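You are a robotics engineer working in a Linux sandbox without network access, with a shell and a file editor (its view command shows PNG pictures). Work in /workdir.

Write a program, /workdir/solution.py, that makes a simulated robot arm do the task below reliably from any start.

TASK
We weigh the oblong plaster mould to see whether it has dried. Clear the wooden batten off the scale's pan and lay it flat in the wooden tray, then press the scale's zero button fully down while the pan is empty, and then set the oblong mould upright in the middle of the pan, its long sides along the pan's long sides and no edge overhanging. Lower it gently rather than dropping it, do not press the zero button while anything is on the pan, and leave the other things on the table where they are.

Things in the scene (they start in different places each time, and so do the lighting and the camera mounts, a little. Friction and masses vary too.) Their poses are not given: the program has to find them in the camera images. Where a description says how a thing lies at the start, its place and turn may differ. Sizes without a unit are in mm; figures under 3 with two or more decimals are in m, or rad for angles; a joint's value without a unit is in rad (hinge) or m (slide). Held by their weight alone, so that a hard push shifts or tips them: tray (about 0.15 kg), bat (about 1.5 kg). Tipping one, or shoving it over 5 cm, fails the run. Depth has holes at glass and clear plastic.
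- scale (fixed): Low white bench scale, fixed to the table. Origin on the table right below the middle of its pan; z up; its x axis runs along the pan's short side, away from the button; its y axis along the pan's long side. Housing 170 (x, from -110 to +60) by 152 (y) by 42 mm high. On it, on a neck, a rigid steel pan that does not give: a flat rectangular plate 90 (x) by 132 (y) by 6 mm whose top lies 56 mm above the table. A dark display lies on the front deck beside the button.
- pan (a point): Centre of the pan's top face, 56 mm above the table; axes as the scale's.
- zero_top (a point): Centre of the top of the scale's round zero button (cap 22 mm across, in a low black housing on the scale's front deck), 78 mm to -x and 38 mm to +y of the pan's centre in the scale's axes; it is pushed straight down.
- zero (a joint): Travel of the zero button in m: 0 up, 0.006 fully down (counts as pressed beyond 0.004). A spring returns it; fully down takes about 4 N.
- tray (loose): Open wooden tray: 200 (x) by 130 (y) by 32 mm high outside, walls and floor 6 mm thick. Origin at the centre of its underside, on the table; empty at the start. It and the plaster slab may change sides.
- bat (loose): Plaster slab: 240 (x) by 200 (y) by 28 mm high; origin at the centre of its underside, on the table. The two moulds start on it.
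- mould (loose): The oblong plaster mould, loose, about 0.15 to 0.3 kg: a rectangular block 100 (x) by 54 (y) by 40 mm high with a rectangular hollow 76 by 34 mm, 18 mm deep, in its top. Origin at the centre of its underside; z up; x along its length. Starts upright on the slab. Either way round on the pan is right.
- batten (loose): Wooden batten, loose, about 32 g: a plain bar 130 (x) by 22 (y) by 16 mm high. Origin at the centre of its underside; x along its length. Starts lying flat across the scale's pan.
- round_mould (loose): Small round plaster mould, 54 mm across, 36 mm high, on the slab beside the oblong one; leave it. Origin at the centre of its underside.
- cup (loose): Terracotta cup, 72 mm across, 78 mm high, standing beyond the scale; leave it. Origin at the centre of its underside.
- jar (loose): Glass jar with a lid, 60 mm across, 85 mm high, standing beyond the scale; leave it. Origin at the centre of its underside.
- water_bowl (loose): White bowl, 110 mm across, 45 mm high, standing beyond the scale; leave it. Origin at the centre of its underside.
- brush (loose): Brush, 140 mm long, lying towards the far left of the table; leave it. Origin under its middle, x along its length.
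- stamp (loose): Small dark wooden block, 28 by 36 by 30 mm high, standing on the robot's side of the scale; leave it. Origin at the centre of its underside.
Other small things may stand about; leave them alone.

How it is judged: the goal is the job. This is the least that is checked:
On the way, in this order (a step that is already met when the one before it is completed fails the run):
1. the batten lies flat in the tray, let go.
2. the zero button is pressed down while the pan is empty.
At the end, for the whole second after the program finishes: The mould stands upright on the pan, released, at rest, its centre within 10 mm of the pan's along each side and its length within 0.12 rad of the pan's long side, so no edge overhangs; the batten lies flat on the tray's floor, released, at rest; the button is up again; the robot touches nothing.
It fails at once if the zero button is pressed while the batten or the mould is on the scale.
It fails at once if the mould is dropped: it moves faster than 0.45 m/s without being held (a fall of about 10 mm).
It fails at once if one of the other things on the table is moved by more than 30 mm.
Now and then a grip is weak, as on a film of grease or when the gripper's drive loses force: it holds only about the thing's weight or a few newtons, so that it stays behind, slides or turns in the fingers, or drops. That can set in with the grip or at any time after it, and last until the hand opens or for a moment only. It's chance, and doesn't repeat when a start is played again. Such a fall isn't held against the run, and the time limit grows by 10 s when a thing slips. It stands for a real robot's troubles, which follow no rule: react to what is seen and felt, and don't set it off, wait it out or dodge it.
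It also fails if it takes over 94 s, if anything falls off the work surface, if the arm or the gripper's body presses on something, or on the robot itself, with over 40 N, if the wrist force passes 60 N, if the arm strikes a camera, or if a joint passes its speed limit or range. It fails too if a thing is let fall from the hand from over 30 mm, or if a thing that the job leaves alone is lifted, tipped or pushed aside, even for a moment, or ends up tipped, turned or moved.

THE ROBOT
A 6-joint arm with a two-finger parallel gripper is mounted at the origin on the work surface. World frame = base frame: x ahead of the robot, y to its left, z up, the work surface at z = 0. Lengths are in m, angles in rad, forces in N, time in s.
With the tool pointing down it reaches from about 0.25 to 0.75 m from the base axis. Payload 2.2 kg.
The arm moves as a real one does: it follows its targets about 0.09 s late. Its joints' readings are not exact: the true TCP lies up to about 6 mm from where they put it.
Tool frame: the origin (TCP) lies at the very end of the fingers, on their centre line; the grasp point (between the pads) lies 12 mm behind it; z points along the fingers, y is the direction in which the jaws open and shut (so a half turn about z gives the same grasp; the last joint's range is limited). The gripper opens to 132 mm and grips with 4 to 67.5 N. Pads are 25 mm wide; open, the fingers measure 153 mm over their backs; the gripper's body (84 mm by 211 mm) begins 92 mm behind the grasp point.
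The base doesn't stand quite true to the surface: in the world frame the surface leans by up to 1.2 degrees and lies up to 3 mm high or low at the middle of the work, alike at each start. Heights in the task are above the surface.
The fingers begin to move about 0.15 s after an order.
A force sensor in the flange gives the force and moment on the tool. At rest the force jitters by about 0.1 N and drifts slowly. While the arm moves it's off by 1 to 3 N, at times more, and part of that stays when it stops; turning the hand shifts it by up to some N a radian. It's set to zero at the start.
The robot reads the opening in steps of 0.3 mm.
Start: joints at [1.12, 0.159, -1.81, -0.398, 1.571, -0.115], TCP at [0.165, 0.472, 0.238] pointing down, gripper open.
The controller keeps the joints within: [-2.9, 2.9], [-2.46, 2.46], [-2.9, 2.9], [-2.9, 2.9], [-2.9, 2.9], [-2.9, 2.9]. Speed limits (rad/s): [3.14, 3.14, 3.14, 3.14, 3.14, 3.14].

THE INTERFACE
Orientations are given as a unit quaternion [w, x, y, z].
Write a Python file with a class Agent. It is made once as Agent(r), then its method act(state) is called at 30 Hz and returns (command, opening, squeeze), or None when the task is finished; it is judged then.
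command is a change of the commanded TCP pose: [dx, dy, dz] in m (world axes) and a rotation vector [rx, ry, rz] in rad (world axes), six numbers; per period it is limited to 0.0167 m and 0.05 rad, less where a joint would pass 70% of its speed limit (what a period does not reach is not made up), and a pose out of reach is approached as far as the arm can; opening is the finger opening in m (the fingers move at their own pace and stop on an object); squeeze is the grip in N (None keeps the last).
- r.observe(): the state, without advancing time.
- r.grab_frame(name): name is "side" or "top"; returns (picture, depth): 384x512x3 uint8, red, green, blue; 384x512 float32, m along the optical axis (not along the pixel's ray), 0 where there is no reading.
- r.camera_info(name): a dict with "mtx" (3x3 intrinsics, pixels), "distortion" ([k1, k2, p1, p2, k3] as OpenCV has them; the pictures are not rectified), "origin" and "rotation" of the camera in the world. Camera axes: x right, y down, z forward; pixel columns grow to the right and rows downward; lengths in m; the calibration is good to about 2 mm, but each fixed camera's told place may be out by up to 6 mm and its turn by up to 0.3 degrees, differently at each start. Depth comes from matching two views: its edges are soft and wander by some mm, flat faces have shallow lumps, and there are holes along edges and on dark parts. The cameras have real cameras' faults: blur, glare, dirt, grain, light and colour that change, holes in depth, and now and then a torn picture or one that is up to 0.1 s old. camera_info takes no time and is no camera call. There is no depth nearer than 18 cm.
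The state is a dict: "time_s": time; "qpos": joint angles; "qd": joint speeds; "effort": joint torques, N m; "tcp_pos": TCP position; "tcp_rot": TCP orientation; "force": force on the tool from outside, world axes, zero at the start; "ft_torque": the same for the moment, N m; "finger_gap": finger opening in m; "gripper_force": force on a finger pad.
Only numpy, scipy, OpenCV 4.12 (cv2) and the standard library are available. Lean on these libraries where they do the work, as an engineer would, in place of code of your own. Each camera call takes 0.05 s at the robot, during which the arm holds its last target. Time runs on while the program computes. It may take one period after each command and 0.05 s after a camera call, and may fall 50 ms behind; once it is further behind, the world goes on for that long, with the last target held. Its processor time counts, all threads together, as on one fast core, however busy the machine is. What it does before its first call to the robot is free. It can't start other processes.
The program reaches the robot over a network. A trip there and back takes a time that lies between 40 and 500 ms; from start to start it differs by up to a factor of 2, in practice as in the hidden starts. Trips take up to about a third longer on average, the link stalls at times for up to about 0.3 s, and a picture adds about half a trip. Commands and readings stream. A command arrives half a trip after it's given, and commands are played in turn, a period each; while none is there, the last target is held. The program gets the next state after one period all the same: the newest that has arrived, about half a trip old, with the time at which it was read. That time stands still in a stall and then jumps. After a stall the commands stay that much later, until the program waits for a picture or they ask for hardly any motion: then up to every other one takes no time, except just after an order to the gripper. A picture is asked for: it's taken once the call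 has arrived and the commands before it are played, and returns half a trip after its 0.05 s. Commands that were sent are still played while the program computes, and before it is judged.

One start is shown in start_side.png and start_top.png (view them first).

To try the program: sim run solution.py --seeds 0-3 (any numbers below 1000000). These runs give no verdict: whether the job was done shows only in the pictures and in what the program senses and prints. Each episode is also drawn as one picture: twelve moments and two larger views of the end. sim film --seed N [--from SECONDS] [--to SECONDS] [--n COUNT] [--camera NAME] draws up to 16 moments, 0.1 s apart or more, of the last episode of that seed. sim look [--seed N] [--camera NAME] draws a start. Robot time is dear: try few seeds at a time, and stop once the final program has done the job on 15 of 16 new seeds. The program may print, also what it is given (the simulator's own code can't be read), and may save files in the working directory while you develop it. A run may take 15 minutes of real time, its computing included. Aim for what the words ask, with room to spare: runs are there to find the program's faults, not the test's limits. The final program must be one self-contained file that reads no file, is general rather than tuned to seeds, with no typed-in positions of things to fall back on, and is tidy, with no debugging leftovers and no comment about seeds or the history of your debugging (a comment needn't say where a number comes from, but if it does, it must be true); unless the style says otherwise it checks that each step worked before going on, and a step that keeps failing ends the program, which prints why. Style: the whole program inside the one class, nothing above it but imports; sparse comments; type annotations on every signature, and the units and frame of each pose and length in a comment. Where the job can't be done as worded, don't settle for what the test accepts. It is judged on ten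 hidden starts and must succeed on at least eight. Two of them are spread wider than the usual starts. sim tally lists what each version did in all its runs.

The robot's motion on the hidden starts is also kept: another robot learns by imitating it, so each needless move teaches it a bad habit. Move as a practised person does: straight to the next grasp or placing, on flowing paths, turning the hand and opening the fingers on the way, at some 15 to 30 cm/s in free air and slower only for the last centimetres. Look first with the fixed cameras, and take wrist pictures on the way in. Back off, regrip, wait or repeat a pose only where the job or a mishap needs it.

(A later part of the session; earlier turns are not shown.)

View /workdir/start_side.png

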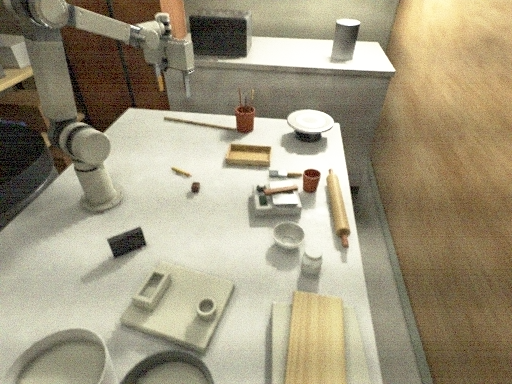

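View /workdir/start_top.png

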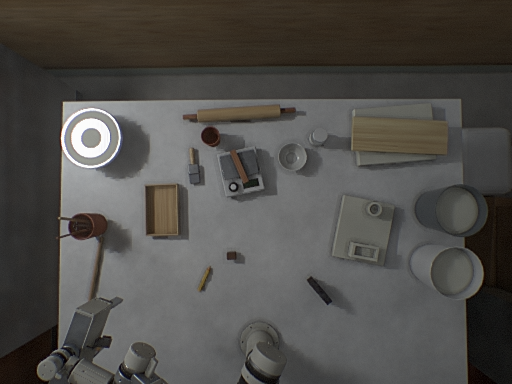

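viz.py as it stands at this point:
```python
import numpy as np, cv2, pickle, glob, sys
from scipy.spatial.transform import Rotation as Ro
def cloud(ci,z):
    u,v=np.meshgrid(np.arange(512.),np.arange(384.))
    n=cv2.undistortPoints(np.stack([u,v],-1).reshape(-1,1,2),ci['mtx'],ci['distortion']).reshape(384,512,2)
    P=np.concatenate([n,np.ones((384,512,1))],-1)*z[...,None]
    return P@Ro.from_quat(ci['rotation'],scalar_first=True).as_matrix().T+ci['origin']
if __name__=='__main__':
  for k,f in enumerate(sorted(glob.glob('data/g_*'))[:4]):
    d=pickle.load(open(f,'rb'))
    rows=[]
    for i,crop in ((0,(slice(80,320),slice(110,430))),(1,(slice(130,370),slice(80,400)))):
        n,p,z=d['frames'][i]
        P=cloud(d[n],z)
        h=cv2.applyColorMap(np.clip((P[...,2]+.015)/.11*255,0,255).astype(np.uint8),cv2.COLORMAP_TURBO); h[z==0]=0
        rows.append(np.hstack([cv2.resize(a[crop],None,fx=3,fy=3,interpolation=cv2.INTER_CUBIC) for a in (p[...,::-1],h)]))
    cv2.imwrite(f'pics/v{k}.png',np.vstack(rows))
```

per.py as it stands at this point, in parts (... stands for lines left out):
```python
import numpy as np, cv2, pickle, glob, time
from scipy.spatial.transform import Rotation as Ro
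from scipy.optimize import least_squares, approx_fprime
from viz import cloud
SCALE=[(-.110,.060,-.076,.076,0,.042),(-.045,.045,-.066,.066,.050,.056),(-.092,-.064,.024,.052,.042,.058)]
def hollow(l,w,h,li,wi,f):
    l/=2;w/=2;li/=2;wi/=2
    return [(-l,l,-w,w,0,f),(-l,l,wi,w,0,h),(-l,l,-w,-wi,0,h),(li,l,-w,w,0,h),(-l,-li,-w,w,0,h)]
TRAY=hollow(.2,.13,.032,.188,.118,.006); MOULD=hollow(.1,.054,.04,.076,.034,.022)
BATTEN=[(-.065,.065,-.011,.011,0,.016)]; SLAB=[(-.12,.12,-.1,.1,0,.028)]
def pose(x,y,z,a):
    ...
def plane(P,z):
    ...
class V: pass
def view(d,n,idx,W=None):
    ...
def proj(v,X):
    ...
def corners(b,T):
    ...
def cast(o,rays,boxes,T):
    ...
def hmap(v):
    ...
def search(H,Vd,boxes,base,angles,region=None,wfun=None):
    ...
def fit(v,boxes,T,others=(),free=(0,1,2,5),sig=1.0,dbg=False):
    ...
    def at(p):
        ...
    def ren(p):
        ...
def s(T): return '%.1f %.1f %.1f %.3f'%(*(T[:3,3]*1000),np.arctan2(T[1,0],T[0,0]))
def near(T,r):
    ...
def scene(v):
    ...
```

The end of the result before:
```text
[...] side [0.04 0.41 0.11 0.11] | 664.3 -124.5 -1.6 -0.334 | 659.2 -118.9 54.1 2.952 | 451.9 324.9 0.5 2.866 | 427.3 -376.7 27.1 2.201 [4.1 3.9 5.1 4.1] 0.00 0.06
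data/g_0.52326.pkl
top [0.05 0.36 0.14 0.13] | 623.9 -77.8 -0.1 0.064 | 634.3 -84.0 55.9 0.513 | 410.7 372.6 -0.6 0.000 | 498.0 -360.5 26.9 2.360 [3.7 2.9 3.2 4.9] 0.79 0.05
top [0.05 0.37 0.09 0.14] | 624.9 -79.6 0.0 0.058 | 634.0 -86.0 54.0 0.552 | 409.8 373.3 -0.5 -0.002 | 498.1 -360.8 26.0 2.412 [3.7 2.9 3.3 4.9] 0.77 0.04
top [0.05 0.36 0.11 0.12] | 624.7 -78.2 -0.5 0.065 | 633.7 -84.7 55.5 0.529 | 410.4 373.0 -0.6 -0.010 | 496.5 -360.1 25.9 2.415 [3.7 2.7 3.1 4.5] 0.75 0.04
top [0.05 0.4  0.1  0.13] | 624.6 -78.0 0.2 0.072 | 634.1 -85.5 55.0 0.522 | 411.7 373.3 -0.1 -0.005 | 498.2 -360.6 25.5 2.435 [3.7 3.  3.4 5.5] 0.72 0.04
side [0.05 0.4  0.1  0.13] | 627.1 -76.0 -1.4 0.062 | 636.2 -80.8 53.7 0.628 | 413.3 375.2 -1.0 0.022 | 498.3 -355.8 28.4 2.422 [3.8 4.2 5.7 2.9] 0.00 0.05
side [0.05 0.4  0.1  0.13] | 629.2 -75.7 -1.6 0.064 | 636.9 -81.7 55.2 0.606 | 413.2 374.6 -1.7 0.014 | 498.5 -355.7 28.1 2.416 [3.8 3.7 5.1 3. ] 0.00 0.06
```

```bash
cd /workdir; cat > ex1.py <<'E'
import sys; sys.path.insert(0,'/workdir')
import numpy as np, pickle, cv2
from scipy.spatial.transform import Rotation as Ro
exec(open('/workdir/viz.py').read().split("if __name__")[0])
exec(open('/workdir/per.py').read().split("if __name__")[0].replace('from viz import cloud',''))
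class Agent:
    def __init__(s,r): s.r=r; s.g=s.run(); s.log=[]; s.op=.132; s.sq=20; s.tag=''; s.shots=[]
    def act(s,st):
        s.s=st
        try: c=next(s.g)
        except StopIteration:
            pickle.dump(dict(log=s.log,shots=s.shots,d=s.d,W=s.W,obj=s.obj),open('/workdir/data/e_%.5f.pkl'%s.d['top']['origin'][0],'wb')); return None
        s.log.append((s.tag,st,s.p.copy())); return c,s.op,s.sq
    def to(s,p,yaw,T):
        p=s.W[:3,:3]@p+s.W[:3,3]; R=Ro.from_matrix(s.W[:3,:3])*Ro.from_euler('xz',[np.pi,yaw]); p0=s.p.copy(); rv=(R*s.R.inv()).as_rotvec(); n=int(T*30); u0=0
        for i in range(1,n+1):
            u=i/n; u=u*u*(3-2*u); s.p=p0+(p-p0)*u; yield np.r_[(p-p0)*(u-u0),rv*(u-u0)]; u0=u
        s.R=R
    def wait(s,T):
        for i in range(int(T*30)): yield np.zeros(6)
    def shot(s):
        s.shots.append(dict(tag=s.tag,frames=[(n,*s.r.grab_frame(n)) for n in('top','side')],state=s.r.observe(),top=s.d['top'],side=s.d['side']))
    def down(s,v,F,mx):
        f0=s.s['force'][2]
        for i in range(int(mx/v*30)):
            if s.s['force'][2]-f0>F: break
            s.p[2]-=v/30; yield np.r_[0,0,-v/30,0,0,0]
        yield from s.wait(.5)
    def run(s):
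        r=s.r; s.d=d={n:r.camera_info(n) for n in('top','side')}; d['frames']=[(n,*r.grab_frame(n)) for n in('top','top','side')]; d['state']=s.s
        s.p=s.s['tcp_pos'].copy(); s.R=Ro.from_quat(s.s['tcp_rot'],scalar_first=True)
        v=view(d,'top',[0,1]); s.W=v.W; c,sc,tr,mo,ba=scene(v)
        sc,_=fit(v,SCALE,sc,[(BATTEN,ba)]); ba,_=fit(v,BATTEN,ba,[(SCALE,sc)]); tr,_=fit(v,TRAY,tr); mo,_=fit(v,MOULD,mo,[(FL,pose(0,0,.028,0))]); s.obj=(sc,ba,tr,mo)
        Y=lambda T,o=0:(np.arctan2(T[1,0],T[0,0])+o+np.pi/2)%np.pi-np.pi/2
        P=lambda T,z:np.r_[T[:2,3],z]
        s.tag='toba'; s.op=.07; yield from s.to(P(ba,.13),Y(ba),2.5); yield from s.to(P(ba,.072),Y(ba),.6); yield from s.wait(.3); s.shot()
        s.tag='touch'; yield from s.down(.015,3,.03); yield from s.to(s.W[:3,:3].T@(s.s['tcp_pos']-s.W[:3,3])+[0,0,.003],Y(ba),.3)
        s.tag='close'; s.op=0; yield from s.wait(1.2); s.shot()
        s.tag='carry'; yield from s.to(P(ba,.13),Y(ba),.6); yield from s.to(P(tr,.13),Y(tr),1.8); yield from s.to(P(tr,.025),Y(tr),.8); yield from s.wait(.2)
        s.tag='setba'; yield from s.down(.02,3,.03); s.shot(); s.op=.05; yield from s.wait(.7); yield from s.to(P(tr,.13),Y(tr),.6)
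        b=sc@pose(-.078,.038,0,0); s.op=0; s.tag='tobut'; yield from s.to(P(b,.13),Y(sc),1.8); yield from s.to(P(b,.075),Y(sc),.6); yield from s.wait(.2); s.shot()
        s.tag='press'; yield from s.down(.015,8,.04); yield from s.to(P(b,.13),Y(sc),.6)
        s.op=.095; s.tag='tomo'; yield from s.to(P(mo,.13),Y(mo),2); yield from s.to(P(mo,.04),Y(mo),.8); yield from s.wait(.2); s.op=0; s.sq=30; s.tag='close2'; yield from s.wait(1.2); s.shot()
        y=Y(sc,np.pi/2); y+=np.pi*round((Y(mo)-y)/np.pi)
        s.tag='carry2'; yield from s.to(P(mo,.13),Y(mo),.8); yield from s.to(P(sc,.13),y,2); yield from s.to(P(sc,.088),y,.6); yield from s.wait(.2); s.shot()
        s.tag='setmo'; yield from s.down(.015,5,.04); s.op=.095; yield from s.wait(.7); s.shot(); yield from s.to(P(sc,.16),y,.6); yield from s.wait(.2); s.tag='end'; s.shot()
E
sim run ex1.py --seeds 0-1; ls data pics
```

```text
seed 0: ran (33.65 s, 0.75 s of it while the program computed)
  peaks (forces smoothed over 0.04 s; joint_speed as a share of its limit): {'wrist_N': 29.57, 'joint_speed': 0.36}
seed 1: ran (33.62 s, 0.72 s of it while the program computed)
  peaks (forces smoothed over 0.04 s; joint_speed as a share of its limit): {'wrist_N': 34.98, 'joint_speed': 0.35}
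seed 0 drawn, picture: /workdir/pics/film_6_0.png
seed 1 drawn, picture: /workdir/pics/film_6_1.png
2 run
data:
e_0.49877.pkl
e_0.51616.pkl
g_0.49877.pkl
g_0.51023.pkl
g_0.51616.pkl
g_0.52326.pkl

pics:
film_6_0.png
film_6_1.png
look_1.png
look_10.png
look_11.png
look_12.png
look_2.png
look_3.png
look_4.png
look_5.png
look_6.png
look_7.png
look_8.png
look_9.png
m.png
v0.png
v1.png
v2.png
v3.png
```

View /workdir/pics/film_6_0.png

```bash
cd /workdir; cat > t2.py <<'E'
from per import *
for f in sorted(glob.glob('data/e_*'))[:1]:
    d=pickle.load(open(f,'rb'))
    last=None
    for i,(tag,st,p) in enumerate(d['log']):
        if tag in('touch','close','setba','press','close2','setmo') and i%2==0 or i%10==0:
            print(tag,'%.3f'%st['time_s'],(st['tcp_pos']*1000).round(1),((st['tcp_pos']-p)*1000).round(1),st['force'].round(1),st['ft_torque'].round(2),'%.1f %.1f'%(st['finger_gap']*1000,st['gripper_force']))
E
python3 t2.py | cut -c1-130 | sed 's/  */ /g'
```

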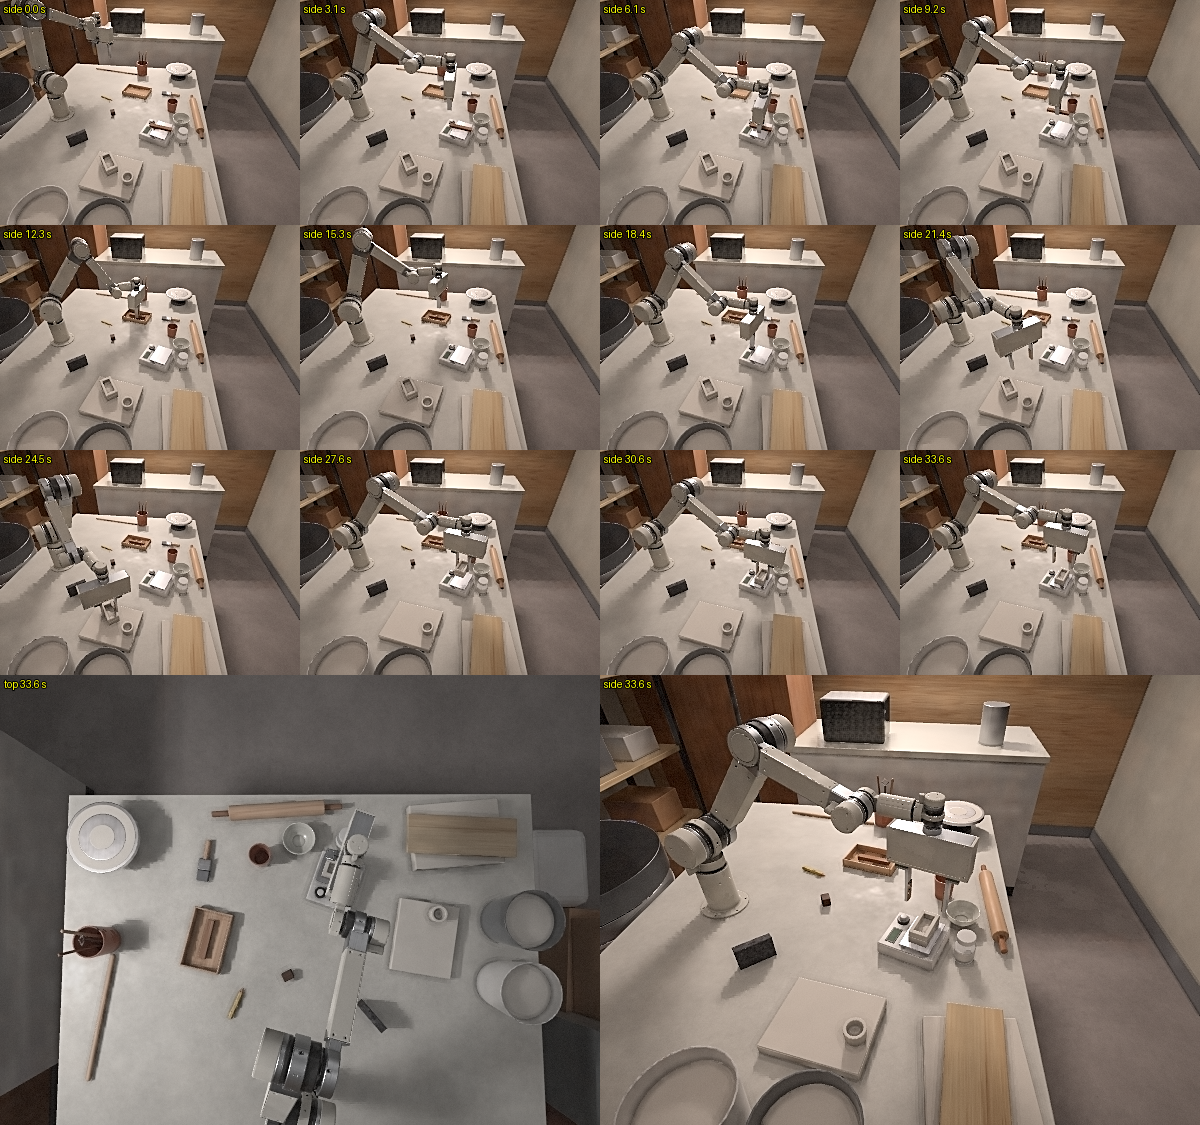

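```text
toba 0.000 [164.6 471.6 237.6] [-0.2 0.2 0.1] [0. 0. 0.] [0.01 0. 0. ] 132.4 0.0
toba 1.392 [173.1 467.3 239.2] [-16.9 16.8 7.6] [0.2 1.2 1.1] [0.06 0.04 0.01] 104.0 0.0
toba 1.725 [217.7 428.9 226.9] [-30.4 26.5 9.1] [-1.4 0.7 0.1] [0.02 0.03 0.01] 70.2 0.0
toba 2.058 [288.1 370.5 211.6] [-38.7 33.4 12.3] [-1.9 0.5 -0.8] [-0.01 0.03 -0.01] 69.9 0.0
toba 2.392 [371.5 300. 193.3] [-42. 34.8 14.5] [0.7 1.2 1.6] [-0.01 -0.02 0. ] 69.9 0.0
toba 2.725 [455.7 228.1 171.5] [-40.3 31.1 12.1] [-0.9 -1.6 0.2] [-0.05 -0. 0.01] 69.9 0.0
toba 3.058 [532.4 166.1 155. ] [-29.2 23.6 11.1] [-1.5 -0.9 -0.6] [-0.05 -0.02 0.02] 69.9 0.0
toba 3.392 [584.9 122.8 143.1] [-13.1 10.5 7.9] [-0.8 -1.2 -0.1] [-0.07 -0.03 0.01] 69.9 0.0
toba 3.725 [601.4 109.5 134.9] [-0.1 -0.2 15.5] [-0.8 0.7 -0.8] [-0.03 0.02 0.02] 69.9 0.0
toba 4.058 [603.2 109.6 97.8] [ 2. -0.9 19.3] [-0.4 0.3 -0.3] [-0.04 0.01 0. ] 69.9 0.0
toba 4.392 [602.3 109.6 77.6] [ 1.1 -1. 1.2] [-1.9 0. -0. ] [-0.05 -0.01 0.02] 69.9 0.0
touch 4.458 [602.3 109.6 77.6] [ 1.1 -1. 1.6] [-1.8 -0.3 0.1] [-0.05 -0. 0.01] 69.9 0.0
touch 4.758 [601.7 109.6 77.1] [ 0.5 -1. 2.2] [-1.3 -0.3 -0.2] [-0.05 -0. 0.01] 69.9 0.0
touch 4.825 [601.8 109.6 77.1] [ 0.6 -1. 3.2] [-1.4 0.1 -0.2] [-0.05 -0. 0.02] 69.9 0.0
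touch 4.892 [602.1 109.8 77.2] [ 0.9 -0.8 4.3] [-1.3 -0.2 0.7] [-0.04 -0.02 0.01] 69.9 0.0
touch 4.958 [602.1 110.3 76.4] [ 0.8 -0.3 4.5] [-1.8 -1. 0.1] [-0.03 -0.01 0. ] 69.9 0.0
touch 5.025 [601.8 110.7 75.1] [0.6 0.1 4.1] [-1.1 -0.7 0.3] [-0.04 -0.01 0. ] 69.9 0.0
touch 5.092 [601.6 110.9 73.7] [0.4 0.3 3.7] [-1.4 -0.3 0.7] [-0.03 -0.01 0.01] 69.9 0.0
touch 5.158 [601.5 111. 72.4] [0.3 0.4 3.5] [-0.9 -0.3 1. ] [-0.02 -0.02 0.01] 69.9 0.0
touch 5.225 [601.5 111.1 71.3] [0.3 0.5 3.4] [-0.7 0.5 0.9] [-0.03 -0.02 0.01] 69.9 0.0
touch 5.292 [601.4 111.1 70.2] [0.2 0.5 3.3] [-1.3 -0. 0.6] [-0.04 -0.02 0.01] 69.9 0.0
touch 5.358 [601.4 111.1 69.2] [0.2 0.5 3.3] [-1. -0.2 0.7] [-0.04 -0.02 0.01] 69.9 0.0
touch 5.425 [601.4 111.1 68.2] [0.2 0.5 3.2] [-1.1 -0.4 0.5] [-0.03 -0.02 0.01] 69.9 0.0
touch 5.492 [601.4 111.1 67.2] [0.2 0.5 3.2] [-0.9 -0.4 0.5] [-0.03 -0.01 0.01] 69.9 0.0
touch 5.558 [601.4 111.1 66.1] [0.2 0.5 3.2] [-0.4 -0.3 0.8] [-0.03 -0.01 0.01] 69.9 0.0
touch 5.625 [601.4 111.1 65.1] [0.2 0.5 3.2] [-1.8 -0.1 0.6] [-0.03 -0.01 0.01] 69.9 0.0
touch 5.692 [601.4 111.1 64.1] [0.2 0.5 3.2] [-1.6 -0.4 0.5] [-0.04 -0.01 0.01] 69.9 0.0
touch 5.758 [601.4 111.1 63.1] [0.2 0.5 3.2] [-1.5 -0.3 0.6] [-0.04 -0.02 0. ] 69.9 0.0
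touch 5.825 [601.4 111.1 62.1] [0.2 0.5 3.2] [-2.1 -0.8 2. ] [-0.06 0.05 0. ] 69.9 1.4
touch 5.892 [601.6 111.1 62. ] [0.3 0.5 3.1] [-16.2 -1.2 17.8] [-0.57 2.91 -0.29] 69.9 9.0
touch 5.958 [601.6 111.1 62. ] [0.4 0.5 3.1] [-21.2 -1.6 23.8] [-0.82 4. -0.42] 69.9 11.7
touch 6.025 [601.6 111.1 62. ] [0.4 0.5 3. ] [-22. -2. 23.9] [-0.87 4.12 -0.42] 69.9 11.9
touch 6.092 [601.6 111.1 62. ] [0.4 0.5 3. ] [-21.9 -1.8 24.1] [-0.88 4.14 -0.43] 69.9 11.9
touch 6.158 [601.6 111.1 62. ] [0.4 0.5 3.1] [-21.6 -2. 24.2] [-0.9 4.15 -0.43] 69.9 11.9
touch 6.225 [601.6 111.1 62. ] [0.4 0.5 3. ] [-21.7 -1.8 24.3] [-0.89 4.14 -0.43] 69.9 11.9
touch 6.292 [601.6 111.1 62. ] [0.4 0.5 3.1] [-22. -1.7 24.3] [-0.88 4.14 -0.43] 69.9 11.9
touch 6.358 [601.6 111.1 62. ] [0.4 0.5 2.8] [-21.8 -1.8 24.2] [-0.89 4.14 -0.43] 69.9 11.9
touch 6.425 [601.6 111.1 62. ] [0.3 0.4 1.5] [-21.7 -1.8 24.5] [-0.89 4.14 -0.42] 69.9 11.9
touch 6.492 [601.6 111.1 62. ] [ 0.2 0.2 -0.5] [-22.2 -1.9 24.1] [-0.89 4.14 -0.43] 69.9 11.9
touch 6.558 [601.6 111.1 62. ] [ 0. 0.1 -2.2] [-21. -2. 23.8] [-0.81 3.99 -0.4 ] 69.9 11.6
touch 6.625 [601.6 111.1 62. ] [-0. 0.1 -3. ] [-17.8 -2.5 23.1] [-1.14 3.22 -0.38] 69.9 11.2
close 6.692 [601.5 111.2 62. ] [-0.1 0.1 -2.9] [-4.8 -2.1 13.3] [-0.74 0.37 -0.09] 69.9 6.1
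close 6.758 [601.5 111.2 62.1] [-0.2 0.1 -2.9] [-1.6 -1.6 9.5] [-0.54 -0.31 -0.01] 69.9 4.4
close 6.825 [601.5 111.2 62.1] [-0.2 0.1 -2.9] [-0.9 -1.5 8.9] [-0.5 -0.43 0.01] 69.9 4.0
close 6.892 [601.5 111. 62.1] [-0.1 -0.1 -2.9] [ 1.8 -4. 5. ] [-0.87 -0.97 -0.01] 65.5 2.2
close 6.958 [601.4 111. 62. ] [-0.2 -0.1 -3. ] [ 2.3 -2.9 5.5] [-0.82 -1.03 -0.01] 50.3 2.4
close 7.025 [601.2 111. 61.9] [-0.4 -0.1 -3.1] [ 2.6 -3.1 5.5] [-0.76 -0.98 -0.01] 32.5 2.4
close 7.092 [600.6 111.1 61.9] [-1. 0.1 -3. ] [ 1.5 -0.5 2.9] [-0.09 -0.57 -0.02] 21.9 20.1
close 7.158 [599.9 111.1 62. ] [-1.7 0. -3. ] [-0.5 -0.2 0.7] [ 0.01 -0.25 -0. ] 21.9 20.1
close 7.225 [599.5 111.1 62.1] [-2.1 -0. -2.9] [-1.1 -1. -0.3] [-0.03 -0.02 0.01] 21.9 20.0
close 7.292 [599.5 111.1 62.5] [-2.2 -0. -2.5] [-1.2 -1.1 -0.2] [-0.04 -0.01 0. ] 21.9 20.0
close 7.358 [600. 111.1 63.3] [-1.7 0. -1.7] [-2. -1. 0.2] [-0.04 -0.02 -0. ] 21.9 20.0
close 7.425 [600.7 111.2 64.2] [-1. 0.1 -0.8] [-1.8 -0.9 -0.3] [-0.05 -0.02 0.01] 21.9 20.0
close 7.492 [601.1 111.4 64.8] [-0.6 0.4 -0.2] [-1.8 -0.3 -0.3] [-0.03 -0.02 0.01] 21.9 20.0
close 7.558 [601.2 111.7 65.2] [-0.4 0.7 0.2] [-1.8 -0.6 -0.4] [-0.04 -0.01 0.01] 21.9 20.0
close 7.625 [601.3 111.9 65.4] [-0.3 0.8 0.4] [-1.5 -0.1 -0.7] [-0.04 -0. 0.02] 21.9 20.0
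close 7.692 [601.4 111.9 65.5] [-0.2 0.9 0.5] [-1.5 -0.6 -0.7] [-0.04 -0.01 0.01] 21.9 20.0
close 7.758 [601.5 112. 65.6] [-0.1 0.9 0.6] [-1.2 -0.8 -0.4] [-0.04 -0.02 0.01] 21.9 20.0
close 7.825 [601.6 112. 65.7] [-0.1 0.9 0.7] [-1.2 -0.1 -0. ] [-0.05 -0.01 0. ] 21.9 20.0
carry 8.192 [601.7 112. 65.8] [ 0. 1.1 -7.9] [-1.1 -0.1 -0.4] [-0.04 -0.03 0. ] 21.9 20.0
carry 8.525 [601.4 112. 101.8] [ -0.2 2.4 -23.8] [-1.4 0.1 -1.7] [-0.05 -0. 0.01] 21.9 20.0
carry 8.858 [602.1 112. 136.8] [ 2.9 -6.5 2.2] [-1.4 -0.4 -0.2] [-0.03 -0.01 0.01] 21.9 20.0
carry 9.192 [596.6 138.3 137.6] [ 9.3 -27.3 1.9] [-0.7 -1.1 1. ] [-0.07 -0.03 0.01] 21.9 20.0
carry 9.525 [579.2 199.2 138.4] [ 9.6 -35.6 1.2] [-3.4 -0.6 -1.5] [-0.06 0.01 0.01] 21.9 20.0
carry 9.858 [561. 272.5 143.8] [ 9.6 -33.7 5. ] [-2.7 -1.4 -0.6] [-0.05 0.02 -0.01] 21.9 20.0
carry 10.192 [544.4 337.2 145.3] [ 6.6 -22. 5.4] [-3.6 1.2 0.9] [-0.02 0.01 -0.02] 21.9 20.0
carry 10.525 [535.2 373.2 146. ] [ 1.3 -1.9 7.8] [-4.9 0.2 -0.2] [ 0. 0.02 -0.01] 21.9 20.0
carry 10.858 [536.3 376.8 122.2] [ 2.8 0.7 34.4] [-4.9 1.4 1.3] [-0.05 0.01 -0.01] 21.9 20.0
carry 11.192 [535.1 377.5 59. ] [ 1.9 0.4 21.6] [-5.2 0.6 0.4] [-0.05 -0. -0.02] 21.9 20.0
setba 11.525 [534.1 377.8 36.8] [0.9 0.6 2.8] [-4.2 -0.1 -0.1] [-0.04 -0.01 -0.03] 21.9 20.0
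setba 11.592 [534.1 377.9 36.8] [0.9 0.7 4.1] [-4.4 -0.3 0. ] [-0.04 -0. -0.02] 21.9 20.0
setba 11.658 [534.2 378. 36.6] [1. 0.8 5.3] [-4.2 -0.5 0.7] [-0.04 0. -0.02] 21.9 20.0
setba 11.725 [534.1 378. 35.4] [0.9 0.8 5.4] [-4.5 -0.5 0. ] [-0.04 0. -0.02] 21.9 20.0
setba 11.792 [533.8 377.8 33.6] [0.6 0.7 4.9] [-4.6 0.1 -0.4] [-0.04 0.02 -0.03] 21.9 20.0
setba 11.858 [533.6 377.7 31.8] [0.4 0.5 4.5] [-5. -0.5 0.3] [-0.04 0. -0.03] 21.9 20.0
setba 11.925 [533.5 377.7 30.2] [0.3 0.5 4.2] [-4.3 -0.3 0.1] [-0.04 0.01 -0.03] 21.9 20.0
setba 11.992 [533.5 377.6 28.8] [0.3 0.5 4.1] [-4. -0.8 0. ] [-0.05 -0. -0.03] 21.9 20.0
setba 12.058 [533.5 377.6 27.4] [0.3 0.5 4.1] [-4.4 -0.2 0.5] [-0.04 -0. -0.03] 21.9 20.0
setba 12.125 [533.4 377.6 26. ] [0.3 0.5 4. ] [-4. -0.3 -0.2] [-0.04 0. -0.02] 21.9 20.0
setba 12.192 [533.4 377.6 24.7] [0.2 0.4 4. ] [-4.7 0.4 0.3] [-0.04 -0. -0.02] 21.9 20.0
setba 12.258 [533.4 377.6 23.3] [0.2 0.4 4. ] [-4.8 0.7 0.4] [-0.05 0. -0.02] 21.9 20.0
setba 12.325 [533.4 377.6 22. ] [0.2 0.4 4. ] [-4.3 -0.2 0.3] [-0.05 -0.01 -0.02] 21.9 20.0
setba 12.392 [533.4 377.6 20.6] [0.2 0.4 4. ] [-4.4 -0.4 0.1] [-0.05 0. -0.02] 21.9 20.0
setba 12.458 [533.4 377.6 19.3] [0.2 0.4 4. ] [-5.2 0.1 1.1] [-0.04 -0.01 -0.01] 21.9 20.0
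setba 12.525 [533.4 377.6 18. ] [0.2 0.4 4. ] [-5.1 0.3 1.3] [-0.04 -0.01 -0.01] 21.9 20.0
setba 12.592 [533.4 377.6 16.6] [0.2 0.4 4. ] [-4.9 1.3 1.4] [-0.06 -0. -0. ] 21.9 20.0
setba 12.658 [534.2 378.1 16.4] [1. 0.9 3.7] [-7.3 -0.2 10. ] [-0.17 0.39 0. ] 21.9 20.0
setba 12.725 [534.9 378.5 16.4] [1.7 1.4 3.7] [-8.4 -1.1 13.5] [-0.21 0.71 0. ] 21.9 20.0
setba 12.792 [535.2 378.7 16.4] [2. 1.5 3.7] [-8.6 -0.7 13.3] [-0.19 0.73 0.01] 21.9 20.0
setba 12.858 [535.2 378.7 16.4] [2. 1.5 3.7] [-9.2 -1. 13.5] [-0.23 0.81 0. ] 21.9 20.0
setba 12.925 [535.2 378.7 16.4] [2. 1.5 3.7] [-8.9 -1.3 13.3] [-0.23 0.81 0.01] 21.9 20.0
setba 12.992 [535.2 378.7 16.4] [2. 1.5 3.7] [-8.7 -0.9 13.4] [-0.23 0.81 0.01] 21.9 20.0
setba 13.058 [535.2 378.7 16.4] [2. 1.5 3.7] [-9.1 -1.2 13.4] [-0.24 0.82 0. ] 21.9 20.0
setba 13.125 [535.2 378.7 16.4] [2. 1.5 3.7] [-8.7 -0.8 13.5] [-0.24 0.81 -0. ] 21.9 20.0
setba 13.433 [535.2 378.7 16.4] [2. 1.5 3.7] [-8.9 -0.8 13.4] [-0.23 0.81 0.01] 21.9 20.0
setba 13.500 [535.2 378.7 16.4] [2. 1.5 3.7] [-9. -1.1 13.3] [-0.23 0.81 0.01] 21.9 20.0
setba 13.567 [535.2 378.6 16.3] [2. 1.5 3.6] [-4.6 0.8 4.3] [ 0.01 -0.08 -0.02] 22.2 0.0
setba 13.633 [535.2 378.9 16.2] [2. 1.8 3.5] [-4.8 1.8 8. ] [ 0.21 -0.09 -0.01] 33.3 3.6
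setba 13.700 [535.1 379.1 16.2] [1.9 2. 3.6] [-5.2 2.4 8.7] [ 0.22 -0. 0. ] 45.7 4.3
setba 13.767 [535.1 379.2 16.3] [1.9 2.1 3.6] [-4.9 2.9 9. ] [ 0.26 -0. 0. ] 48.8 4.5
setba 13.833 [535. 379.3 16.3] [1.8 2.1 3.6] [-4.7 2.6 9.1] [ 0.26 -0.03 0. ] 49.8 4.6
setba 13.900 [535. 379.3 16.3] [1.8 2.1 3.6] [-4.9 3.1 9.1] [ 0.26 -0.04 -0. ] 49.8 4.6
setba 13.967 [535. 379.3 16.3] [1.8 2.1 3.6] [-5.1 2.8 8.7] [ 0.27 -0.03 0.01] 50.1 4.6
setba 14.033 [535. 379.3 16.3] [1.8 2.1 3.6] [-4.8 3.3 8.8] [ 0.27 -0.03 0. ] 50.1 4.6
setba 14.100 [535. 379.3 16.3] [ 1.8 2.2 -0.8] [-5.3 3.2 9.1] [ 0.27 -0.03 0.01] 50.1 4.6
setba 14.167 [535. 379.3 16.3] [ 1.7 2.4 -12.5] [-4.7 2.8 9. ] [ 0.27 -0.04 0.01] 50.1 4.6
setba 14.233 [534.7 379. 16.3] [ 1.3 2.4 -29.5] [-3.3 1.8 4.2] [ 0.15 -0.36 0.02] 50.1 2.0
setba 14.300 [531. 376.8 18.7] [ -2.5 0.6 -47.2] [-4.8 0.1 -3.2] [-0.03 0.03 -0.02] 50.1 0.0
setba 14.367 [528.1 375.2 29.4] [ -5.4 -0.7 -57.7] [-6. 0.5 -2.4] [-0.05 0.06 -0.01] 50.1 0.0
setba 14.433 [527.6 374.9 47.3] [ -6.1 -0.6 -59.9] [-5.4 1.1 -2.4] [-0.04 0.05 -0.02] 50.1 0.0
setba 14.500 [528.6 375.5 69.1] [ -5.1 0.2 -55.1] [-5.6 2.4 -2.6] [-0.02 0.01 -0.01] 50.1 0.0
setba 14.567 [529.7 376.1 90.9] [ -4.1 1. -45. ] [-5.4 1. -0.8] [-0.02 0.02 -0.02] 50.1 0.0
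setba 14.633 [530.4 376.5 110.3] [ -3.4 1.6 -30. ] [-4.6 1.1 1.1] [-0.03 0.01 -0.01] 50.1 0.0
tobut 14.767 [531.6 377.2 133.4] [-2. 6.2 -6.8] [-4.7 0.5 0.7] [-0.02 0.01 -0.03] 50.1 0.0
tobut 15.100 [531.1 357. 138.8] [-0.3 24. -0.6] [-5.4 -1. 1. ] [-0.02 -0.01 -0.03] 3.1 0.0
tobut 15.433 [528.6 302.5 138.4] [ 1. 32.5 0.2] [-4.6 -0.1 1.3] [-0.02 -0. -0.01] 0.5 0.0
tobut 15.767 [524.7 234.1 137.2] [ 1.1 32.8 0.4] [-3.8 1.6 -2.4] [-0.04 0.01 0.01] 0.5 0.0
tobut 16.100 [520.9 170. 136.1] [ 0.7 24. 0.4] [-4.5 -1.2 -0.4] [-0.06 -0. -0.01] 0.5 0.0
tobut 16.433 [518.7 129.2 135.5] [-0.2 5.9 0.3] [-3.3 -0.3 0.3] [-0.08 0.01 0.01] 0.5 0.0
tobut 16.767 [521. 123.8 129.6] [ 2.3 -0.1 26.4] [-3.2 -0.7 1. ] [-0.04 0. -0.01] 0.5 0.0
tobut 17.100 [519.4 123.6 87.8] [ 0.8 -0.8 7.5] [-3.7 0.4 -0.7] [-0.05 0.01 0. ] 0.5 0.0
press 17.533 [519.1 123.7 81.6] [ 0.5 -0.7 2.4] [-3.1 -0. 0.3] [-0.05 -0.01 0. ] 0.5 0.0
press 17.600 [519. 123.7 81.3] [ 0.5 -0.7 3.1] [-3.3 0. 0.8] [-0.05 0. 0. ] 0.5 0.0
press 17.667 [519.4 123.8 80.9] [ 0.8 -0.7 3.7] [-3.8 0.1 0.4] [-0.04 0. 0.01] 0.5 0.0
press 17.733 [519.8 123.8 80.2] [ 1.2 -0.6 3.9] [-3.1 0.5 0.4] [-0.04 -0.03 0.01] 0.5 0.0
press 17.800 [519.6 123.8 78.9] [ 1. -0.6 3.7] [-3.8 0.6 0.8] [-0.04 -0.02 0.01] 0.5 0.0
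press 17.867 [519.3 123.7 77.6] [ 0.7 -0.7 3.4] [-2.6 0.4 0.9] [-0.04 -0.01 0.01] 0.5 0.0
press 17.933 [519.1 123.7 76.4] [ 0.6 -0.7 3.2] [-3.6 0.8 0.6] [-0.04 -0. 0. ] 0.5 0.0
press 18.000 [519.1 124. 75.4] [ 0.5 -0.4 3.2] [-3.7 -0. 0.7] [-0.05 -0.01 -0.01] 0.5 0.0
press 18.067 [519. 124.3 74.4] [ 0.4 -0.1 3.2] [-3.4 0.2 0.6] [-0.04 -0.01 -0. ] 0.5 0.0
press 18.133 [518.9 124.6 73.4] [0.3 0.2 3.2] [-3.4 -0.3 0.6] [-0.05 0. -0. ] 0.5 0.0
press 18.200 [518.8 124.7 72.4] [0.3 0.3 3.2] [-2.9 -1. 1. ] [-0.05 -0.01 -0.02] 0.5 0.0
press 18.267 [518.8 124.8 71.4] [0.2 0.4 3.2] [-3. -1.3 0.6] [-0.08 -0.01 -0.02] 0.5 0.0
press 18.333 [518.8 125. 70.4] [0.2 0.5 3.2] [-3.1 -1.1 0.5] [-0.05 -0. -0.01] 0.5 0.0
press 18.400 [518.8 125. 69.5] [0.2 0.6 3.3] [-3.9 -1. 1.8] [-0.07 0.19 -0.01] 0.5 0.7
press 18.467 [518.8 125. 68.5] [0.2 0.6 3.3] [-5.1 -1.1 2.8] [-0.07 0.28 -0.01] 0.5 0.9
press 18.533 [518.8 125. 67.5] [0.2 0.6 3.3] [-5.4 -0.6 3.3] [-0.06 0.33 -0. ] 0.5 1.1
press 18.600 [518.8 125. 66.6] [0.3 0.6 3.4] [-5.6 -0.4 2.9] [-0.03 0.4 -0. ] 0.5 1.3
press 18.667 [518.8 125. 65.6] [0.3 0.6 3.4] [-5. -0.8 3.4] [-0.02 0.46 -0. ] 0.5 1.6
press 18.733 [518.8 125.1 64.6] [0.3 0.6 3.4] [-5.5 -1.3 3.7] [ 0. 0.53 -0.02] 0.5 1.8
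press 18.800 [518.9 125.1 63.8] [0.4 0.7 3.1] [-12.1 -1.4 14. ] [-0.19 2.14 -0.01] 0.5 6.9
press 18.867 [519.1 125.2 63.5] [0.5 0.7 2.8] [-19.9 -3.5 25.6] [-0.65 3.98 -0.03] 0.5 12.5
press 18.933 [519.1 125.2 63.5] [0.5 0.7 2.8] [-22.7 -4.2 29.3] [-0.81 4.56 -0.04] 0.5 14.3
press 19.000 [519.1 125.2 63.5] [0.5 0.8 2.8] [-22.6 -4.3 28.9] [-0.82 4.58 -0.04] 0.5 14.3
press 19.067 [519.1 125.2 63.5] [0.5 0.8 2.8] [-22.6 -4.3 29.2] [-0.82 4.59 -0.04] 0.5 14.3
press 19.133 [519.1 125.2 63.5] [0.5 0.8 2.8] [-22.5 -4.2 29.1] [-0.82 4.6 -0.05] 0.5 14.3
press 19.200 [519.1 125.2 63.5] [0.5 0.8 2.8] [-22.8 -4.3 29.1] [-0.82 4.59 -0.04] 0.5 14.3
press 19.267 [519.1 125.2 63.5] [0.5 0.8 2.8] [-22.9 -4.6 29. ] [-0.83 4.59 -0.05] 0.5 14.3
press 19.333 [519.1 125.2 63.5] [0.5 0.8 0.2] [-22.9 -4.4 29.2] [-0.83 4.6 -0.05] 0.5 14.3
press 19.400 [519.1 125.2 63.5] [ 0.5 0.9 -6.6] [-22.6 -4.3 29. ] [-0.84 4.58 -0.05] 0.5 14.3
press 19.467 [519. 125.2 63.5] [ 0.4 1. -16.5] [-19.1 -4.1 26.1] [-0.7 3.72 -0.04] 0.5 13.2
press 19.533 [517.6 125. 65.1] [ -1.1 1. -26.7] [ 0.5 -1.1 1.4] [ 0. -0.8 -0.02] 0.5 1.6
press 19.600 [515.3 124.7 70.4] [ -3.5 1. -33.8] [-3. -0.6 0.1] [-0.04 -0.13 0. ] 0.5 0.2
press 19.667 [513.9 124.6 79.6] [ -4.9 1. -36.2] [-5.4 -0.7 -1.4] [-0.05 0.03 0. ] 0.5 0.0
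press 19.733 [514.3 124.6 91.8] [ -4.6 1.2 -34. ] [-4. -1.2 -0.6] [-0.05 0.01 -0.01] 0.5 0.0
press 19.800 [515.1 124.7 104.4] [ -3.8 1.4 -28.3] [-1.7 -1.5 -0.2] [-0.04 -0.01 -0.01] 0.5 0.0
press 19.867 [515.8 124.8 115.6] [ -3.1 1.5 -19.6] [-2.8 -0.9 -0.3] [-0.05 0. -0.01] 0.5 0.0
tomo 20.000 [516.8 124.9 129.2] [-2.8 6.3 -5.9] [-3.4 -0.2 0.1] [-0.03 0.01 -0. ] 0.5 0.0
tomo 20.333 [522.1 101.8 134.6] [-3.8 29.6 0.5] [-3.9 0.7 -0.7] [0. 0.02 0.02] 56.5 0.0
tomo 20.667 [531.2 34.6 135.6] [-5.7 41.5 3.2] [-5.6 0.7 -0. ] [-0.03 0.03 -0.01] 94.9 0.0
tomo 21.000 [544. -53.5 136.1] [-5.5 45. 5.7] [-5.7 2.7 -0.3] [-0.04 0.03 -0.03] 94.9 0.0
tomo 21.333 [ 556.4 -143.5 134.4] [-4.6 38.3 5.8] [-6.2 2.7 -0.6] [-0.06 0.03 -0.05] 94.9 0.0
tomo 21.667 [ 566.1 -214.7 133. ] [-2.4 21.6 5.6] [-6.6 2.9 0.8] [-0.08 0.03 -0.08] 94.9 0.0
tomo 22.000 [ 570.1 -246.2 129.1] [0.2 0.4 8.5] [-6.8 2.8 -0.7] [-0.09 0.03 -0.08] 94.9 0.0
tomo 22.333 [ 571.4 -247.1 100.5] [ 1.8 -1.6 29.4] [-6.4 3.9 1.3] [-0.03 0.04 -0.07] 94.9 0.0
tomo 22.667 [ 570.1 -246.4 48.5] [ 0.6 -1.5 11.3] [-6.3 2.5 0.2] [-0.05 0.02 -0.07] 94.9 0.0
close2 22.933 [ 569.5 -246.2 38.2] [ 0. -1.3 1. ] [-5.8 3.8 0.9] [-0.06 0.01 -0.07] 94.9 0.0
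close2 23.000 [ 569.4 -246.1 38.2] [-0. -1.3 0.9] [-6.4 3.6 1. ] [-0.06 0.01 -0.07] 94.9 0.0
close2 23.067 [ 569.2 -246. 38. ] [-0.2 -1.2 0.8] [-6.3 4.5 1. ] [-0.06 0.01 -0.08] 94.9 0.0
close2 23.133 [ 569.1 -246. 37.9] [-0.3 -1.1 0.7] [-6.4 3.9 1. ] [-0.05 0.02 -0.08] 90.3 0.0
close2 23.200 [ 569. -245.9 37.8] [-0.4 -1.1 0.6] [-6.2 4.2 1. ] [-0.05 0.02 -0.07] 75.3 0.0
close2 23.267 [ 568.9 -246. 37.8] [-0.5 -1.2 0.5] [-6.8 6. 2.5] [-0.19 0.69 -0.16] 57.5 3.1
close2 23.333 [ 568.9 -245.9 37.8] [-0.5 -1.1 0.5] [-7. 3.1 0.9] [-0.22 0.08 -0.08] 54.2 29.7
close2 23.400 [ 569.1 -245.6 37.8] [-0.3 -0.7 0.5] [-6.6 2.7 0.4] [-0.21 0.08 -0.07] 54.2 29.7
close2 23.467 [ 569.2 -245.2 37.8] [-0.2 -0.4 0.5] [-6.5 2.9 0.8] [-0.21 0.09 -0.07] 54.2 29.7
close2 23.533 [ 569.3 -245. 37.8] [-0.1 -0.2 0.5] [-6.6 3. 0.5] [-0.22 0.08 -0.07] 54.2 29.7
close2 23.600 [ 569.4 -244.8 37.8] [-0. -0. 0.5] [-6.6 3. 0.6] [-0.22 0.09 -0.08] 54.2 29.7
close2 23.667 [ 569.5 -244.7 37.8] [0. 0.1 0.5] [-6.7 2.8 0.5] [-0.22 0.08 -0.08] 54.2 29.7
close2 23.733 [ 569.5 -244.7 37.8] [0. 0.2 0.5] [-6.6 3. 0.3] [-0.22 0.09 -0.08] 54.2 29.7
close2 23.800 [ 569.5 -244.6 37.8] [0.1 0.2 0.5] [-6.6 3. 0.6] [-0.22 0.09 -0.08] 54.2 29.7
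close2 23.867 [ 569.5 -244.6 37.8] [0.1 0.2 0.5] [-6.7 3. 0.7] [-0.23 0.09 -0.08] 54.2 29.7
close2 23.933 [ 569.5 -244.6 37.8] [0.1 0.2 0.5] [-6.5 2.8 0.3] [-0.23 0.09 -0.08] 54.2 29.7
close2 24.000 [ 569.5 -244.6 37.8] [0.1 0.2 0.5] [-6.5 3.2 0.6] [-0.23 0.09 -0.08] 54.2 29.7
close2 24.067 [ 569.5 -244.6 37.8] [0.1 0.2 0.5] [-6.2 2.9 0.5] [-0.22 0.09 -0.08] 54.2 29.7
carry2 24.567 [ 568.3 -243.9 39.6] [ -1.3 1.4 -21. ] [-6.5 3.3 -3.5] [-0.04 0.02 -0.07] 54.2 29.7
carry2 24.900 [ 567.5 -243.4 86.3] [ -2.4 3. -26.9] [-5.8 3.7 -3.6] [-0.02 0.03 -0.07] 54.2 29.7
carry2 25.233 [ 569.6 -244.6 126. ] [-0.9 -2.5 -1.3] [-6.8 3.7 -1.1] [-0.03 0.02 -0.07] 54.2 29.7
carry2 25.567 [ 572.2 -223.9 128.8] [ -2.6 -26.8 0.6] [-6.6 3.1 -2.1] [-0.07 0.05 -0.08] 54.2 29.7
carry2 25.900 [ 578.5 -159.4 130. ] [ -3.9 -39.3 0.3] [-5.9 4.3 -2.9] [-0.04 0.04 -0.09] 54.2 29.7
carry2 26.233 [586.9 -73.7 131.9] [ -4.1 -42.6 0.3] [-5.4 2.8 -3.1] [-0.01 0.03 -0.09] 54.2 29.7
carry2 26.567 [593.9 13.7 135. ] [ -5. -36.1 1.8] [-6.8 5. -3.3] [ 0.02 0.05 -0.09] 54.2 29.7
carry2 26.900 [601.3 82.7 138.5] [ -2.8 -20.2 4.2] [-7.5 5.5 -0.5] [ 0.05 0.03 -0.11] 54.2 29.7
carry2 27.233 [604.8 113.3 137.2] [-0.2 0.2 8. ] [-6.2 4.9 -2.2] [ 0.07 0.03 -0.11] 54.2 29.7
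carry2 27.567 [606.3 113.7 114.7] [ 1.4 0. 17. ] [-6.8 5.3 -1.8] [-0.01 0.05 -0.11] 54.2 29.7
carry2 27.900 [604.8 113.6 92.6] [ 0. -0.2 0.1] [-6.2 5.2 -2.3] [-0.01 0.04 -0.09] 54.2 29.7
setmo 28.200 [604.9 114.4 92.8] [0.1 0.6 1.3] [-5.8 5.3 -1.9] [ 0. 0.03 -0.1 ] 54.2 29.7
setmo 28.267 [604.9 114.4 92.8] [0.1 0.6 2.3] [-5.9 5.1 -1.8] [ 0. 0.03 -0.1 ] 54.2 29.7
setmo 28.333 [605.3 114.5 93. ] [0.5 0.7 3.5] [-5.3 4.5 -2.1] [ 0. 0.01 -0.09] 54.2 29.7
setmo 28.400 [605.5 114.6 92.9] [0.7 0.8 4.4] [-5.6 4.7 -1.8] [ 0. 0.03 -0.1 ] 54.2 29.7
setmo 28.467 [605.4 114.6 92.1] [0.6 0.8 4.6] [-5.6 4.6 -1.4] [-0. 0.03 -0.09] 54.2 29.7
setmo 28.533 [605.2 114.6 90.7] [0.4 0.7 4.2] [-6.3 4.8 -1.7] [-0. 0.03 -0.1 ] 54.2 29.7
setmo 28.600 [605.1 114.6 89.3] [0.3 0.7 3.8] [-5.9 4.4 -2. ] [-0. 0.02 -0.09] 54.2 29.7
setmo 28.667 [605. 114.6 88. ] [0.2 0.7 3.5] [-6.5 4.6 -2.5] [-0. 0.03 -0.1 ] 54.2 29.7
setmo 28.733 [605. 114.5 86.9] [0.2 0.7 3.4] [-6.5 5.2 -2.5] [ 0.01 0.02 -0.1 ] 54.2 29.7
setmo 28.800 [605. 114.5 85.8] [0.2 0.7 3.3] [-6.1 5. -1.8] [-0.01 0.03 -0.1 ] 54.2 29.7
setmo 28.867 [605. 114.5 84.8] [0.2 0.7 3.3] [-6.2 5.1 -2. ] [-0. 0.02 -0.1 ] 54.2 29.7
setmo 28.933 [605. 114.5 83.7] [0.2 0.7 3.3] [-6.1 5.4 -2.4] [ 0.01 0.03 -0.1 ] 54.2 29.7
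setmo 29.000 [605. 114.6 82.7] [0.2 0.7 3.2] [-5.6 5.7 -1.7] [-0. 0.03 -0.09] 54.2 29.7
setmo 29.067 [605. 114.5 81.7] [0.2 0.7 3.2] [-5.5 5.9 -2.1] [-0.01 0.02 -0.09] 54.2 29.7
setmo 29.133 [605. 114.5 80.7] [0.2 0.7 3.2] [-5.7 5.8 -2.1] [ 0. 0.03 -0.09] 54.2 29.7
setmo 29.200 [605. 114.5 79.7] [0.2 0.7 3.2] [-5.9 5.4 -2. ] [-0.01 0.03 -0.1 ] 54.2 29.7
setmo 29.267 [605. 114.5 78.7] [0.2 0.7 3.2] [-6.3 5.2 -2.1] [-0. 0.02 -0.1 ] 54.2 29.7
setmo 29.333 [605. 114.6 77.7] [0.2 0.7 3.2] [-7. 4.6 -1.9] [-0.01 0.03 -0.12] 54.2 29.7
setmo 29.400 [605. 114.5 76.7] [0.2 0.7 3.2] [-6.9 5.5 -2.2] [-0.01 0.03 -0.11] 54.2 29.7
setmo 29.467 [605. 114.5 75.7] [0.2 0.7 3.2] [-6.4 5.3 -1.8] [-0.01 0.03 -0.1 ] 54.2 29.7
setmo 29.533 [605. 114.5 74.7] [0.2 0.7 3.2] [-5.7 5.1 -1.5] [-0.02 0.02 -0.09] 54.2 29.7
setmo 29.600 [605. 114.6 73.7] [0.2 0.7 3.2] [-5.8 5.1 -1.3] [-0.01 0.03 -0.1 ] 54.2 29.7
setmo 29.667 [605. 114.6 72.7] [0.2 0.7 3.2] [-5.5 5.2 -1.5] [-0.02 0.03 -0.1 ] 54.2 29.7
setmo 29.733 [605. 114.5 71.7] [0.2 0.7 3.2] [-6.5 4.9 -1.9] [-0.01 0.04 -0.11] 54.2 29.7
setmo 29.800 [605.4 114.6 71.2] [0.6 0.8 3.7] [-8. 4.2 2.7] [ 0.05 0.24 -0.1 ] 54.2 29.7
setmo 29.867 [606.2 114.7 71.1] [1.4 0.8 3.6] [-7.9 4.4 6. ] [ 0.08 0.31 -0.08] 54.2 29.7
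setmo 29.933 [606.9 114.7 71. ] [2.1 0.9 3.5] [-8.8 4.1 8.2] [ 0.12 0.39 -0.09] 54.2 29.7
setmo 30.000 [607.2 114.8 71. ] [2.4 0.9 3.5] [-8.7 4.5 8.2] [ 0.12 0.42 -0.09] 54.2 29.7
setmo 30.067 [607.2 114.7 71. ] [2.4 0.9 3.5] [-9. 4.2 8.3] [ 0.11 0.42 -0.1 ] 54.2 29.7
setmo 30.133 [607.2 114.8 71. ] [2.4 0.9 3.5] [-8.9 4.3 8. ] [ 0.1 0.41 -0.09] 54.2 29.7
setmo 30.200 [607.2 114.8 71. ] [2.4 0.9 3.5] [-9.1 4.2 8.1] [ 0.11 0.42 -0.09] 54.2 29.7
setmo 30.267 [607.2 114.8 71. ] [2.4 0.9 3.5] [-8.9 4.4 8.4] [ 0.11 0.41 -0.09] 54.2 29.7
setmo 30.333 [607.2 114.8 71. ] [2.4 0.9 3.5] [-9.3 4.2 8.3] [ 0.11 0.42 -0.09] 54.2 29.7
setmo 30.400 [607.2 114.8 71. ] [2.4 0.9 3.5] [-8.8 4.5 8.1] [ 0.11 0.41 -0.09] 54.2 29.7
setmo 30.467 [607.2 114.8 71. ] [2.4 0.9 3.5] [-8.7 4.4 8.3] [ 0.11 0.41 -0.1 ] 54.2 29.7
setmo 30.533 [607.2 114.7 71. ] [2.4 0.9 3.5] [-5.8 5.3 3.2] [ 0.08 -0.16 -0.17] 54.4 1.6
setmo 30.600 [606.3 114.7 69.8] [1.5 0.8 2.3] [-6. 5.2 0.1] [-0.02 0.04 -0.1 ] 65.5 0.0
setmo 30.667 [605.6 114.6 68.8] [0.8 0.8 1.3] [-6.7 5.4 -0.2] [-0.03 0.06 -0.1 ] 82.6 0.0
setmo 30.733 [605.5 114.6 68.5] [0.7 0.8 1. ] [-6.5 5.4 0. ] [-0.03 0.02 -0.11] 91.8 0.0
setmo 30.800 [605.5 114.6 68.5] [0.7 0.8 1. ] [-6.4 5.3 0.3] [-0.03 0.03 -0.1 ] 94.2 0.0
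setmo 30.867 [605.5 114.6 68.5] [0.7 0.8 1. ] [-6.5 5.1 0.2] [-0.04 0.03 -0.11] 94.9 0.0
setmo 30.933 [605.5 114.6 68.5] [0.7 0.8 1. ] [-6.2 5.3 0.3] [-0.03 0.03 -0.1 ] 94.9 0.0
setmo 31.000 [605.5 114.6 68.5] [0.7 0.8 1. ] [-6.1 5.3 0.2] [-0.04 0.03 -0.1 ] 94.9 0.0
setmo 31.300 [604.9 114.5 68.1] [ 0.1 0.8 -2.7] [-6.5 4.8 0.5] [-0.03 0.03 -0.11] 94.9 0.0
setmo 31.367 [604.8 114.5 68. ] [ -0. 0.9 -11.7] [-6.2 5.5 0.9] [-0.03 0.01 -0.1 ] 94.9 0.0
setmo 31.433 [603.1 114.4 67. ] [ -1.8 0.9 -25.6] [-5.9 4.9 1.3] [-0.03 -0.06 -0.1 ] 94.9 0.0
setmo 31.500 [599.2 114. 68.5] [ -5.8 0.8 -39.4] [-7.2 4.6 -2.1] [-0.04 0.05 -0.1 ] 94.9 0.0
setmo 31.567 [597.9 113.9 77.8] [ -7.2 1. -46.3] [-7. 5.3 -1.7] [-0.05 0.04 -0.11] 94.9 0.0
setmo 31.633 [598.8 114. 92.6] [ -6.3 1.3 -46.7] [-4.9 5.1 -2. ] [-0.02 -0.01 -0.09] 94.9 0.0
setmo 31.700 [599.9 114.1 109.3] [ -5.3 1.6 -42.9] [-7.7 4.2 0.5] [-0.03 -0.01 -0.1 ] 94.9 0.0
setmo 31.767 [600.7 114.2 125.7] [ -4.5 1.8 -35.4] [-5.9 4.1 -0.2] [-0. 0.01 -0.1 ] 94.9 0.0
setmo 31.833 [601.4 114.2 140.2] [ -3.9 1.9 -24.2] [-5.9 5.4 1.1] [-0.03 0.01 -0.09] 94.9 0.0
setmo 31.900 [602. 114.3 151.4] [ -3.2 2. -13. ] [-6.1 4.8 0.2] [-0.01 0.02 -0.1 ] 94.9 0.0
setmo 31.967 [602.6 114.3 157.9] [-2.6 2. -6.5] [-6.6 5.7 1.1] [-0.03 0.02 -0.1 ] 94.9 0.0
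setmo 32.033 [602.9 114.4 160.1] [-2.3 2. -4.3] [-6.2 4.8 0.3] [-0.03 0.01 -0.1 ] 94.9 0.0
```

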